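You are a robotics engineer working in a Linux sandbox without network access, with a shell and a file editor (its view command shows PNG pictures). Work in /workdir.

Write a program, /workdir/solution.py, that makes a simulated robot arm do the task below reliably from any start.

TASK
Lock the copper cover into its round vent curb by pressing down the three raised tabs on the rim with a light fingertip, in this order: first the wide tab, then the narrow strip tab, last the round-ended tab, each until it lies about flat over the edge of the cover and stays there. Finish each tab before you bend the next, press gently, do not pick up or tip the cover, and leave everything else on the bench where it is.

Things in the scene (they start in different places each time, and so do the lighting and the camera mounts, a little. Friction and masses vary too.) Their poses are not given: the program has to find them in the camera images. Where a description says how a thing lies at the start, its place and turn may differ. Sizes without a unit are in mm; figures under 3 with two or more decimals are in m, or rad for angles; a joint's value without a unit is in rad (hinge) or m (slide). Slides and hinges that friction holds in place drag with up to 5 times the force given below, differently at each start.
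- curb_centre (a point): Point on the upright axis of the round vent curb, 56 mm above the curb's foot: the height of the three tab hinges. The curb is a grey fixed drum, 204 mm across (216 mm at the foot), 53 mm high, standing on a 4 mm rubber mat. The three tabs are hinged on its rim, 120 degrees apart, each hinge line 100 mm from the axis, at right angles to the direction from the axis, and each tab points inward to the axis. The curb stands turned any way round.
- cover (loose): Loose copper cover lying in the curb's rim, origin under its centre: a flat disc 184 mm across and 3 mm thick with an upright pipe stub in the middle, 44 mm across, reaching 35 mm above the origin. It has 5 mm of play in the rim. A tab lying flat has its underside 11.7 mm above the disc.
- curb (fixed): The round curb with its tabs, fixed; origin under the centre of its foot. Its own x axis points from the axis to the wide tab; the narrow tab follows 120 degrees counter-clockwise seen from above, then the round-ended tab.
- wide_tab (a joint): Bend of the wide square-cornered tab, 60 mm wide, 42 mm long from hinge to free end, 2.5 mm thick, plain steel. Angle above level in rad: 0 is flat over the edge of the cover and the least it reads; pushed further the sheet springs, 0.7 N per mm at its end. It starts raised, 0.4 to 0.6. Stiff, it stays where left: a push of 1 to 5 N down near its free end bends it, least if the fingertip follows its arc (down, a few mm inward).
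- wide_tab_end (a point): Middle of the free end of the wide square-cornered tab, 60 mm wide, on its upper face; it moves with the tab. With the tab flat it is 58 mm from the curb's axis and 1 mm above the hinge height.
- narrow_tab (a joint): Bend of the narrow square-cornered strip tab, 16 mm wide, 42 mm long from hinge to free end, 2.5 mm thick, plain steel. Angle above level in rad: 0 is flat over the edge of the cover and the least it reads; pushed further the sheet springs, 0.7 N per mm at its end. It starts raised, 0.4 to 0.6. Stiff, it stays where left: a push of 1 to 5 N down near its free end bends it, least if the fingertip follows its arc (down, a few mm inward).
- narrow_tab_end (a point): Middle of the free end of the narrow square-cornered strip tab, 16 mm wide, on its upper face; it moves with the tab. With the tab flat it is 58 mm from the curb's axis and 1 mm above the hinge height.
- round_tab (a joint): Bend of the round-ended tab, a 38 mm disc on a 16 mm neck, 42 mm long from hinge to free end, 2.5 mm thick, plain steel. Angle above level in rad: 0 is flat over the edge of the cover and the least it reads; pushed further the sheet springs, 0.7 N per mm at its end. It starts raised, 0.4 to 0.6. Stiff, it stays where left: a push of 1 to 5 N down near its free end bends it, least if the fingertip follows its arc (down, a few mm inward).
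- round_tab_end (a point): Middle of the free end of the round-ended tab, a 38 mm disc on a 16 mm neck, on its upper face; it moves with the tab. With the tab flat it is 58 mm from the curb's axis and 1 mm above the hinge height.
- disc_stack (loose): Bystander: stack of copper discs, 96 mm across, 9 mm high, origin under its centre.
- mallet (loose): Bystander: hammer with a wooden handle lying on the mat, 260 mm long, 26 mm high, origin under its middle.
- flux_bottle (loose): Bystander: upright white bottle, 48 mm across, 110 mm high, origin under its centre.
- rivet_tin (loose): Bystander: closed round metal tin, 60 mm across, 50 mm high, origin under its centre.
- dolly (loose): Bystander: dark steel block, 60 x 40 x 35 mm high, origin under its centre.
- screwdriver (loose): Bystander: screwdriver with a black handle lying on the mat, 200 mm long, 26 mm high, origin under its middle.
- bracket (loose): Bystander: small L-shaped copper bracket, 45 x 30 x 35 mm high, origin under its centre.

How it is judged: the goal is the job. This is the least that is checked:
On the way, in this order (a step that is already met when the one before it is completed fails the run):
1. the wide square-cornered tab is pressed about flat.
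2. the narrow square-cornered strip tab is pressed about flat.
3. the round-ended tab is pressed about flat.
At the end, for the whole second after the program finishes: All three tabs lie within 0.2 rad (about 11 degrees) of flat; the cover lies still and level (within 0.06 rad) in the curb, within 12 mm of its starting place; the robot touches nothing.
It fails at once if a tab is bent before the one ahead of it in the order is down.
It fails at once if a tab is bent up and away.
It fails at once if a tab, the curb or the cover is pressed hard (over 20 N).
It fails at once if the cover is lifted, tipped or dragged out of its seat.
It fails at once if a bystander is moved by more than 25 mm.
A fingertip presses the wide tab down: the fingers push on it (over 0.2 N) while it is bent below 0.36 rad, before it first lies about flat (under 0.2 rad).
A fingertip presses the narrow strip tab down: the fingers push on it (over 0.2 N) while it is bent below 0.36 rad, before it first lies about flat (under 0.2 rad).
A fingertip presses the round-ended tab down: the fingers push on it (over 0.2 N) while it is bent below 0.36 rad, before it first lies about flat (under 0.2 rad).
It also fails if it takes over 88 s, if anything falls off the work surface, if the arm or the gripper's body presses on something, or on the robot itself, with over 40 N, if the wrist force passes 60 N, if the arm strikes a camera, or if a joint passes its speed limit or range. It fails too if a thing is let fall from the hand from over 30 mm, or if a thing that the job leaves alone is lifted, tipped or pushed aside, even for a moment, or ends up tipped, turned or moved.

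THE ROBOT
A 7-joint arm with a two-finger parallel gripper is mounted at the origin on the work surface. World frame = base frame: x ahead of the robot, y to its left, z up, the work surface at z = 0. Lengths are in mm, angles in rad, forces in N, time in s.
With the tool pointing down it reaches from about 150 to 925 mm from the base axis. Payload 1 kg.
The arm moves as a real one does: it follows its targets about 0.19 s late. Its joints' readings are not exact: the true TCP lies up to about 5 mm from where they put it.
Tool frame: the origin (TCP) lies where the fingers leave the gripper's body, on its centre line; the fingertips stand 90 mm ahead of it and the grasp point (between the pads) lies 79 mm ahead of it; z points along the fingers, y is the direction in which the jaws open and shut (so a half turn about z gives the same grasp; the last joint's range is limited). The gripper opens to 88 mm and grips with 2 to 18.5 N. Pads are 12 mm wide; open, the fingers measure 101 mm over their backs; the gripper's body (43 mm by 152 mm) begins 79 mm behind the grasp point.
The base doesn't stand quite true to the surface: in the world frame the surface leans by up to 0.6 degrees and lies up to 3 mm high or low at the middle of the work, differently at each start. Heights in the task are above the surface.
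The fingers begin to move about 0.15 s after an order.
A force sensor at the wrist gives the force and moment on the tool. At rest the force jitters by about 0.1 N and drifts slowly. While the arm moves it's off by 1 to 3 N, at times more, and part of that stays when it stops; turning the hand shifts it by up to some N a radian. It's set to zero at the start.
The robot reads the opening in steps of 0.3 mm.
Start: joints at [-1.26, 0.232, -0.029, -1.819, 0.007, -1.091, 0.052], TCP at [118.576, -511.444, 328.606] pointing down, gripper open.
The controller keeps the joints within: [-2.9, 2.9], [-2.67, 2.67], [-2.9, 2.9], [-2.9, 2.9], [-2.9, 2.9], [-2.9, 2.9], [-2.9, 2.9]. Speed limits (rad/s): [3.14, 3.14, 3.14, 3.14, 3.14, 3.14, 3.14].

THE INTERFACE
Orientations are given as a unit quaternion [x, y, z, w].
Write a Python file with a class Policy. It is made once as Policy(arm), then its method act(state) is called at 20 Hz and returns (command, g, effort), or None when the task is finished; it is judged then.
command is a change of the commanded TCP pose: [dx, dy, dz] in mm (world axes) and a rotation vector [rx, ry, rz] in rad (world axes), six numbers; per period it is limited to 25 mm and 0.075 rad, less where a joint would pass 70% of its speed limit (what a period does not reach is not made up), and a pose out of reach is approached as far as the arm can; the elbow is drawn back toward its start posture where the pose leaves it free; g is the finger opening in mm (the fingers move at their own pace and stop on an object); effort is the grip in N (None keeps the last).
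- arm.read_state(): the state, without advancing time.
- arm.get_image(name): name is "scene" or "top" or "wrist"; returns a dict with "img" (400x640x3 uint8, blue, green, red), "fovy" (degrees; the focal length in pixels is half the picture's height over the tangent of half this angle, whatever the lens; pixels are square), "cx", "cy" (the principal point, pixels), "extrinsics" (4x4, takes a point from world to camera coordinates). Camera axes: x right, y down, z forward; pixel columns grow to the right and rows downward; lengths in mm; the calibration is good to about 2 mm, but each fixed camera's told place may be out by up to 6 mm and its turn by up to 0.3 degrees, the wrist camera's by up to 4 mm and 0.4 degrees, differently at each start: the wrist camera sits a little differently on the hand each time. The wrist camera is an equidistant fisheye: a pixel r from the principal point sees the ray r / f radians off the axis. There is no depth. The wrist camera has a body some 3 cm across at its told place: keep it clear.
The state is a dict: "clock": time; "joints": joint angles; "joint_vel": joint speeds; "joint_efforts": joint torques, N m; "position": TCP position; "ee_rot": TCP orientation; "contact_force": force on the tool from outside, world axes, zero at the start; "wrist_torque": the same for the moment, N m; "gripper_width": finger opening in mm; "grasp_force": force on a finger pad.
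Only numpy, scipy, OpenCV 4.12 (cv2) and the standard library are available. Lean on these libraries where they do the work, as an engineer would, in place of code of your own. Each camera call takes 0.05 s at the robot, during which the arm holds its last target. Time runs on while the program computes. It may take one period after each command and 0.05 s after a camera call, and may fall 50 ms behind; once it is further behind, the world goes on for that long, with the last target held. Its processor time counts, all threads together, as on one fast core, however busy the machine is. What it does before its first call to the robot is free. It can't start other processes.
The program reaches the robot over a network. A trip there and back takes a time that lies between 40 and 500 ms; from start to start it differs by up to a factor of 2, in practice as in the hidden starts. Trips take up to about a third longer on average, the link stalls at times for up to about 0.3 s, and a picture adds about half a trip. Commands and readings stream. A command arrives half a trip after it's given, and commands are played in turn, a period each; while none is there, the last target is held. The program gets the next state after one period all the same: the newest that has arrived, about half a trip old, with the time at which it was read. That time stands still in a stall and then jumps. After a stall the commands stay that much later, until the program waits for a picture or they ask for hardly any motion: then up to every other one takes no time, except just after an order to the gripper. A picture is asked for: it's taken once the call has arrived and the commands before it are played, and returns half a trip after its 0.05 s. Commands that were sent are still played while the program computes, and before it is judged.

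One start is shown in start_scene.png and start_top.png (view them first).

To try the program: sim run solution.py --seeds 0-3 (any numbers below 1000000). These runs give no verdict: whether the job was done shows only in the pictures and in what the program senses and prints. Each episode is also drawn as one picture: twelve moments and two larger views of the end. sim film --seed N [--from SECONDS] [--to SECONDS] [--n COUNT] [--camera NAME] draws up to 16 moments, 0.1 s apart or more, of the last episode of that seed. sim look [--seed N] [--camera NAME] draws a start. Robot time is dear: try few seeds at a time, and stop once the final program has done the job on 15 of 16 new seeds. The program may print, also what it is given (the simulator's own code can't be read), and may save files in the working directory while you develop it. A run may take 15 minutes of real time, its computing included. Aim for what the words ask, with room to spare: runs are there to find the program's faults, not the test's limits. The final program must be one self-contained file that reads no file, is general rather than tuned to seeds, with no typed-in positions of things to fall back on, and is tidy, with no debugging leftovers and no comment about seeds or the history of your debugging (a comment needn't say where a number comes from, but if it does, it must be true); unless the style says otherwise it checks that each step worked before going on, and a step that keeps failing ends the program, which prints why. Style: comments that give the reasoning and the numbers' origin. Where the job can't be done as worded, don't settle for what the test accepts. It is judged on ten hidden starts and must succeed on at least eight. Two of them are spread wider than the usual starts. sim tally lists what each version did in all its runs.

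View /workdir/start_scene.png

View /workdir/start_top.png

```bash
cd /workdir; ls -la; sim --help; sim run --help; nproc; python3 -c "import cv2,scipy;print(cv2.__version__,scipy.__version__)"
```

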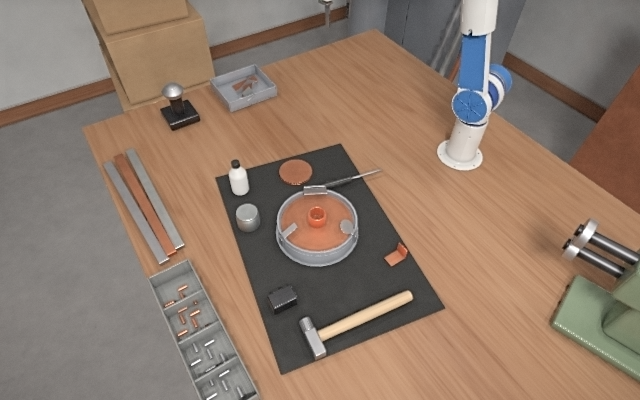

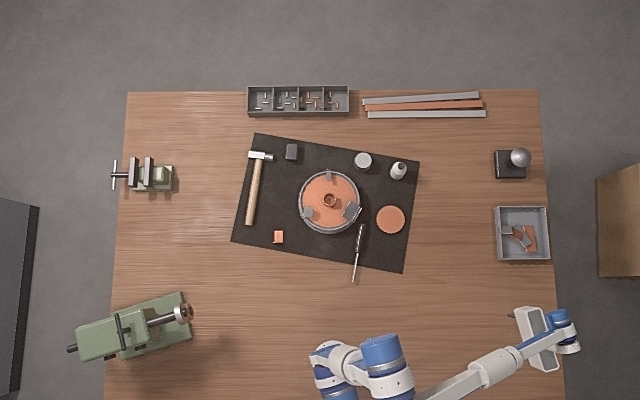

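```text
total 704
drwxr-xr-x  3 agent agent   4096 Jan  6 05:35 .
drwxr-xr-x 23 root  root    4096 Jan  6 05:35 ..
drwxr-xr-x  2 agent agent   4096 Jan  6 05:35 pics
-rw-r--r--  1 agent agent 351237 Jan  1  1970 start_scene.png
-rw-r--r--  1 agent agent 354508 Jan  1  1970 start_top.png
usage: sim [-h] {run,look,film,tally} ...

positional arguments:
  {run,look,film,tally}

options:
  -h, --help            show this help message and exit
usage: sim run [-h] [--seeds SEEDS] [--film] program

positional arguments:
  program

options:
  -h, --help     show this help message and exit
  --seeds SEEDS
  --film
4
4.12.0 1.16.1
```

```bash
cd /workdir; mkdir -p d; cat > probe0.py <<'E'
import numpy as np, cv2, pickle, time, os
class Policy:
    def __init__(s,arm): s.arm=arm
    def act(s,st):
        np.set_printoptions(precision=3,suppress=True)
        D={n:s.arm.get_image(n) for n in ("scene","top","wrist")}
        D['st']=st
        k=int(abs(D['top']['extrinsics'][0][3])*1000)
        pickle.dump(D,open(f'd/s_{k}.pk','wb'))
        print(k,st)
        for n in ("scene","top","wrist"):
            print(n,{k:v for k,v in D[n].items() if k not in('img','extrinsics')});print(np.linalg.inv(D[n]['extrinsics']))
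        cv2.imwrite('d/w.png',D['wrist']['img'])
        return None
E
sim run probe0.py --seeds 0; sim look --help; ls pics d
```

```text
seed 0: ran (3.53 s)
  peaks (forces smoothed over 0.04 s; joint_speed as a share of its limit): {'wrist_N': 0.01, 'joint_speed': 0.0}
  printed:
    4700 {'clock': 0.0, 'joints': array([-1.259,  0.232, -0.029, -1.82 ,  0.008, -1.091,  0.052]), 'joint_vel': array([-0.002, -0.001, -0.002, -0.001,  0.001,  0.004,  0.001]), 'joint_efforts': array([ -0.031, -13.119,  -0.366,   5.84 ,  -0.222,   0.022,   0.005]), 'position': array([ 118.54 , -511.085,  328.221]), 'ee_rot': array([ 0.783, -0.622, -0.   , -0.   ]), 'contact_force': array([0., 0., 0.]), 'wrist_torque': array([-0.002, -0.001, -0.003]), 'grasp_force': 0.0, 'gripper_width': 88.14499999999998}
    scene {'fovy': 51.20356254588435, 'cx': 320.6891754187471, 'cy': 203.27187813255475}
    [[ -0.844   0.42   -0.334 881.594]
     [  0.536   0.674  -0.509 557.738]
     [  0.011  -0.608  -0.794 932.68 ]
     [  0.      0.      0.      1.   ]]
    top {'fovy': 48.18995686454542, 'cx': 328.28023628746104, 'cy': 203.3916452368413}
    [[  -0.007   -0.983    0.185  265.706]
     [  -1.       0.008    0.003  -13.738]
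     [  -0.005   -0.185   -0.983 1520.443]
     [   0.       0.       0.       1.   ]]
    wrist {'fovy': 60.912416592440856, 'cx': 315.6765457517477, 'cy': 199.60226389133695}
    [[  -0.974   -0.218   -0.064  138.374]
     [  -0.227    0.933    0.278 -584.839]
     [  -0.001    0.285   -0.958  385.485]
     [   0.       0.       0.       1.   ]]
1 run
usage: sim look [-h] [--seed SEED] [--camera CAMERA]

options:
  -h, --help       show this help message and exit
  --seed SEED
  --camera CAMERA
d:
s_4700.pk
w.png

pics:
```

View /workdir/d/w.png

```bash
cd /workdir; for s in 1 2 3 4 5 6 7 8 9 10 11 12; do sim look --seed $s --camera top; done; ls pics
```

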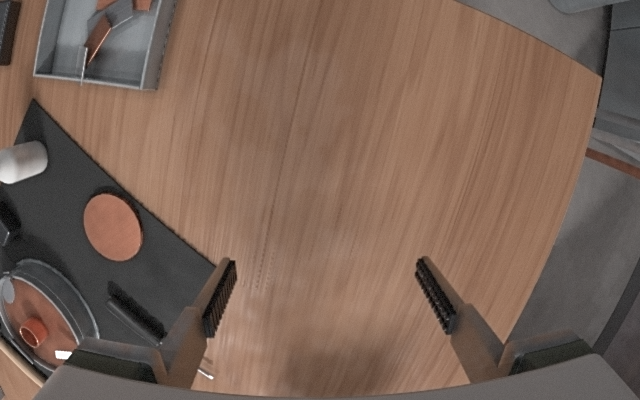

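```text
picture: /workdir/pics/look_1.png
picture: /workdir/pics/look_2.png
picture: /workdir/pics/look_3.png
picture: /workdir/pics/look_4.png
picture: /workdir/pics/look_5.png
picture: /workdir/pics/look_6.png
picture: /workdir/pics/look_7.png
picture: /workdir/pics/look_8.png
picture: /workdir/pics/look_9.png
picture: /workdir/pics/look_10.png
picture: /workdir/pics/look_11.png
picture: /workdir/pics/look_12.png
look_1.png
look_10.png
look_11.png
look_12.png
look_2.png
look_3.png
look_4.png
look_5.png
look_6.png
look_7.png
look_8.png
look_9.png
```

```bash
cd /workdir; python3 -c "
import cv2,numpy as np
I=[cv2.imread(f'pics/look_{i}.png') for i in range(1,13)];print(I[0].shape)
I=[cv2.resize(i,(640,400))[60:340,140:520] for i in I]
cv2.imwrite('d/m.png',np.vstack([np.hstack(I[k:k+4]) for k in (0,4,8)]))"
```

View /workdir/d/m.png

```text
(400, 640, 3)
```

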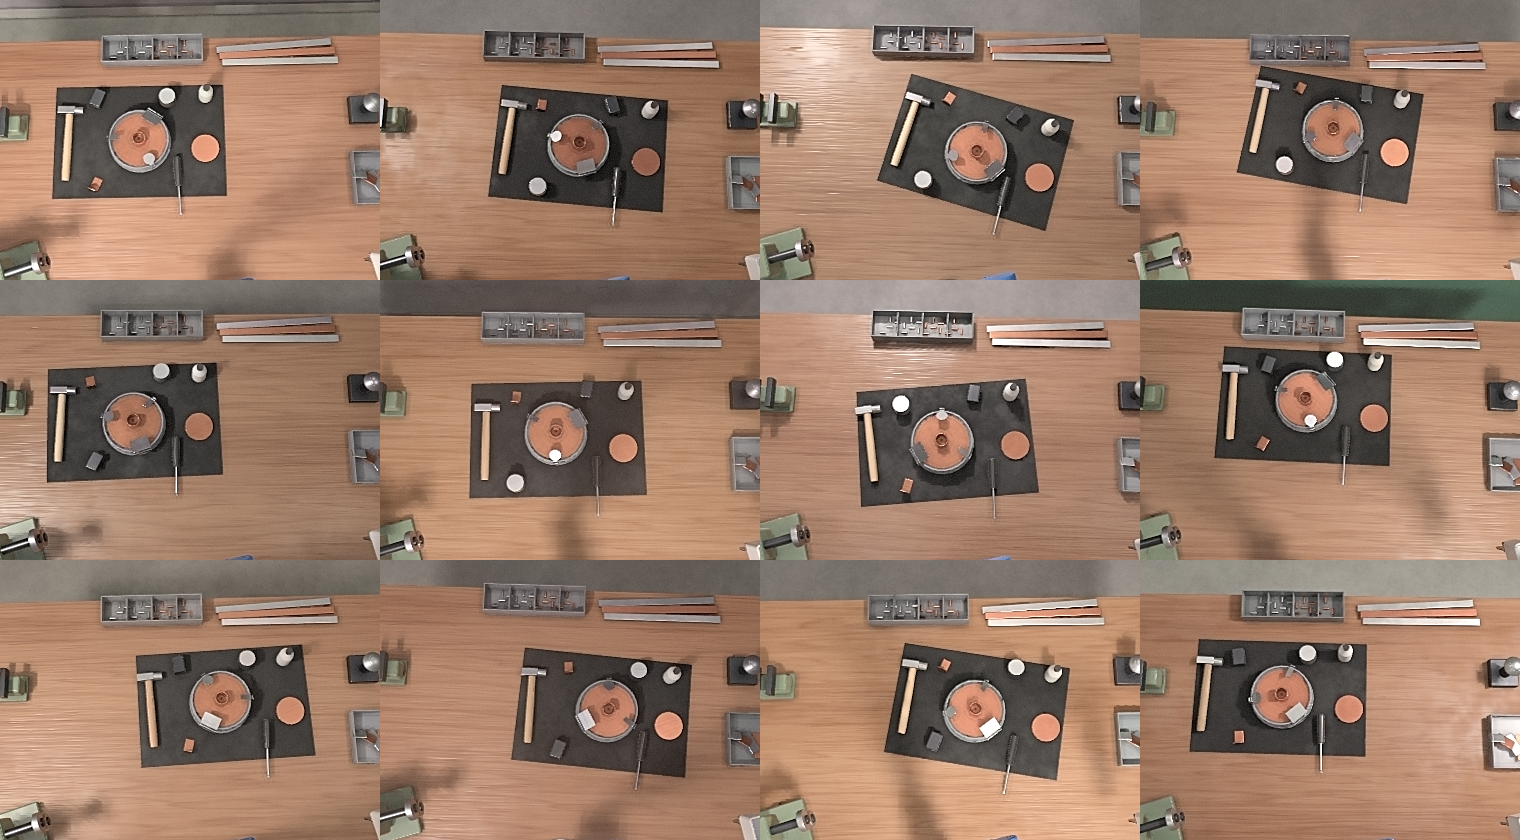

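```bash
cd /workdir; cat > probe1.py <<'E'
import numpy as np, cv2, pickle
from scipy.spatial.transform import Rotation as R
def project(v,P):
    E=np.asarray(v['extrinsics']);c=P@E[:3,:3].T+E[:3,3];f=200/np.tan(np.radians(v['fovy'])/2)
    return c[...,:2]/c[...,2:]*f+[v['cx'],v['cy']]
def coarse(v):
    xs=np.arange(150,950,3.);ys=np.arange(-500,500,3.)
    X,Y=np.meshgrid(xs,ys,indexing='ij');uv=project(v,np.stack([X,Y,0*X+50],-1)).astype('f4')
    im=v['img'].astype('f4');red=(im[...,2]-im[...,0])/(im[...,2]+im[...,0]+40)
    m=cv2.remap(np.clip((red-.1)/.12,0,1),uv[...,0],uv[...,1],cv2.INTER_LINEAR)
    g=np.arange(-42,43)*3.;r=np.hypot(*np.meshgrid(g,g));a=(r<85)*1.;b=((r>98)&(r<125))*1.
    s=cv2.filter2D(m,-1,a/a.sum()-b/b.sum());i,j=np.unravel_index(s.argmax(),s.shape)
    return np.array([xs[i],ys[j]]),s.max()
class Policy:
    def __init__(s,arm): s.arm=arm;s.g=88;s.gen=s.run()
    def act(s,st):
        s.st=st;c=next(s.gen,None)
        return None if c is None else (c,s.g,8)
    def wait(s,n):
        for _ in range(n): yield np.zeros(6)
    def move(s,p,yaw=0,v=250):
        Rt=R.from_euler('z',yaw)*R.from_quat([1,0,0,0])
        d=np.r_[p-s.st['position'],(Rt*R.from_quat(s.st['ee_rot']).inv()).as_rotvec()]
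        n=int(max(np.linalg.norm(d[:3])/v,np.linalg.norm(d[3:])/.7,.5)*20)
        for w in np.diff(.5-.5*np.cos(np.linspace(0,np.pi,n+1))): yield d*w
        yield from s.wait(24)
        print(s.st['clock'],'err',s.st['position']-p,(Rt*R.from_quat(s.st['ee_rot']).inv()).as_rotvec(),s.st['contact_force'],s.st['joints'])
    def run(s):
        np.set_printoptions(precision=3,suppress=True,linewidth=200)
        D={n:s.arm.get_image(n) for n in ("scene","top","wrist")};D['st']=s.st
        c,sc=coarse(D['top']);print(c,sc);D['c']=c;D['v']=[]
        s.g=0
        for off,yaw in (((-46,0,305),0),((-46,90,290),0),((-46,-90,290),0),((-60,0,200),0)):
            yield from s.move(np.r_[c,0]+off,yaw)
            D['v'].append((s.arm.get_image('wrist'),s.st))
        pickle.dump(D,open(f'd/p_{int(c[0])}_{int(c[1])}.pk','wb'))
E
sim run probe1.py --seeds 1-3; python3 -c "
import pickle,glob,cv2,numpy as np
Ds=[pickle.load(open(f,'rb')) for f in sorted(glob.glob('d/p_*.pk'))]
cv2.imwrite('d/m.png',np.vstack([np.hstack([D['wrist']['img'],D['v'][0][0]['img'],D['v'][3][0]['img']]) for D in Ds]))"
```

View /workdir/d/m.png

```text
seed 1: ran (16.25 s)
  peaks (forces smoothed over 0.04 s; joint_speed as a share of its limit): {'wrist_N': 0.77, 'joint_speed': 0.22}
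  printed:
    [555. 178.] 0.90926075
    6.225 err [-0.08  -0.501  0.396] [0. 0. 0.] [1.205 5.557 0.094] [ 0.076  0.236  0.379 -1.875 -0.101 -1.048  0.497]
    8.7083 err [ 0.206 -0.091  0.046] [-0.     0.001  0.   ] [1.352 5.426 0.08 ] [ 0.361  0.326  0.223 -1.785 -0.082 -1.039  0.615]
    11.3583 err [-0.133 -0.043 -0.058] [-0. -0. -0.] [ 1.648  5.546 -0.079] [ 0.208  0.248  0.028 -1.894 -0.008 -1.001  0.239]
    13.8917 err [0.025 0.085 0.122] [0. 0. 0.] [ 1.636  5.639 -0.246] [ 0.379  0.376  0.031 -1.957 -0.016 -0.808  0.419]
seed 2: ran (14.99 s)
  peaks (forces smoothed over 0.04 s; joint_speed as a share of its limit): {'wrist_N': 0.74, 'joint_speed': 0.24}
  printed:
    [552. -41.] 0.8934705
    5.3 err [-0.06  -0.371  0.732] [0.    0.002 0.   ] [-0.29   1.858 -0.085] [-0.285  0.185  0.305 -1.935 -0.065 -1.029  0.049]
    7.8167 err [-0.069 -0.15  -0.13 ] [ 0. -0.  0.] [-0.545  1.906 -0.15 ] [ 0.004  0.216  0.179 -1.934 -0.046 -0.996  0.204]
    10.3917 err [ 0.011 -0.213  0.15 ] [-0.  0.  0.] [-0.392  1.841 -0.167] [-0.192  0.262 -0.002 -1.875  0.001 -1.004 -0.195]
    12.85 err [0.133 0.349 0.037] [ 0. -0. -0.] [-0.522  1.712  0.23 ] [-0.024  0.331  0.006 -2.029 -0.003 -0.782 -0.017]
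seed 3: ran (15.28 s)
  peaks (forces smoothed over 0.04 s; joint_speed as a share of its limit): {'wrist_N': 0.74, 'joint_speed': 0.26}
  printed:
    [498. -77.] 0.90348417
    5.275 err [-0.048 -0.492  0.401] [0.    0.001 0.   ] [-1.73   0.151 -0.478] [-0.374  0.099  0.297 -2.038 -0.034 -1.008 -0.06 ]
    7.8333 err [-0.381 -0.174 -0.37 ] [-0.    -0.001  0.001] [-1.525 -0.141 -0.361] [-0.071  0.118  0.184 -2.056 -0.026 -0.971  0.127]
    10.5417 err [0.504 0.582 0.384] [-0.     0.001 -0.001] [-1.827  0.126 -0.243] [-0.253  0.197 -0.04  -1.96   0.01  -0.983 -0.299]
    12.9583 err [ 0.191 -0.296  0.199] [0.    0.001 0.001] [-1.694 -0.008 -0.424] [-0.093  0.259 -0.013 -2.136  0.005 -0.746 -0.109]
seed 1 drawn, picture: /workdir/pics/film_4_1.png
seed 2 drawn, picture: /workdir/pics/film_4_2.png
seed 3 drawn, picture: /workdir/pics/film_4_3.png
3 run
```

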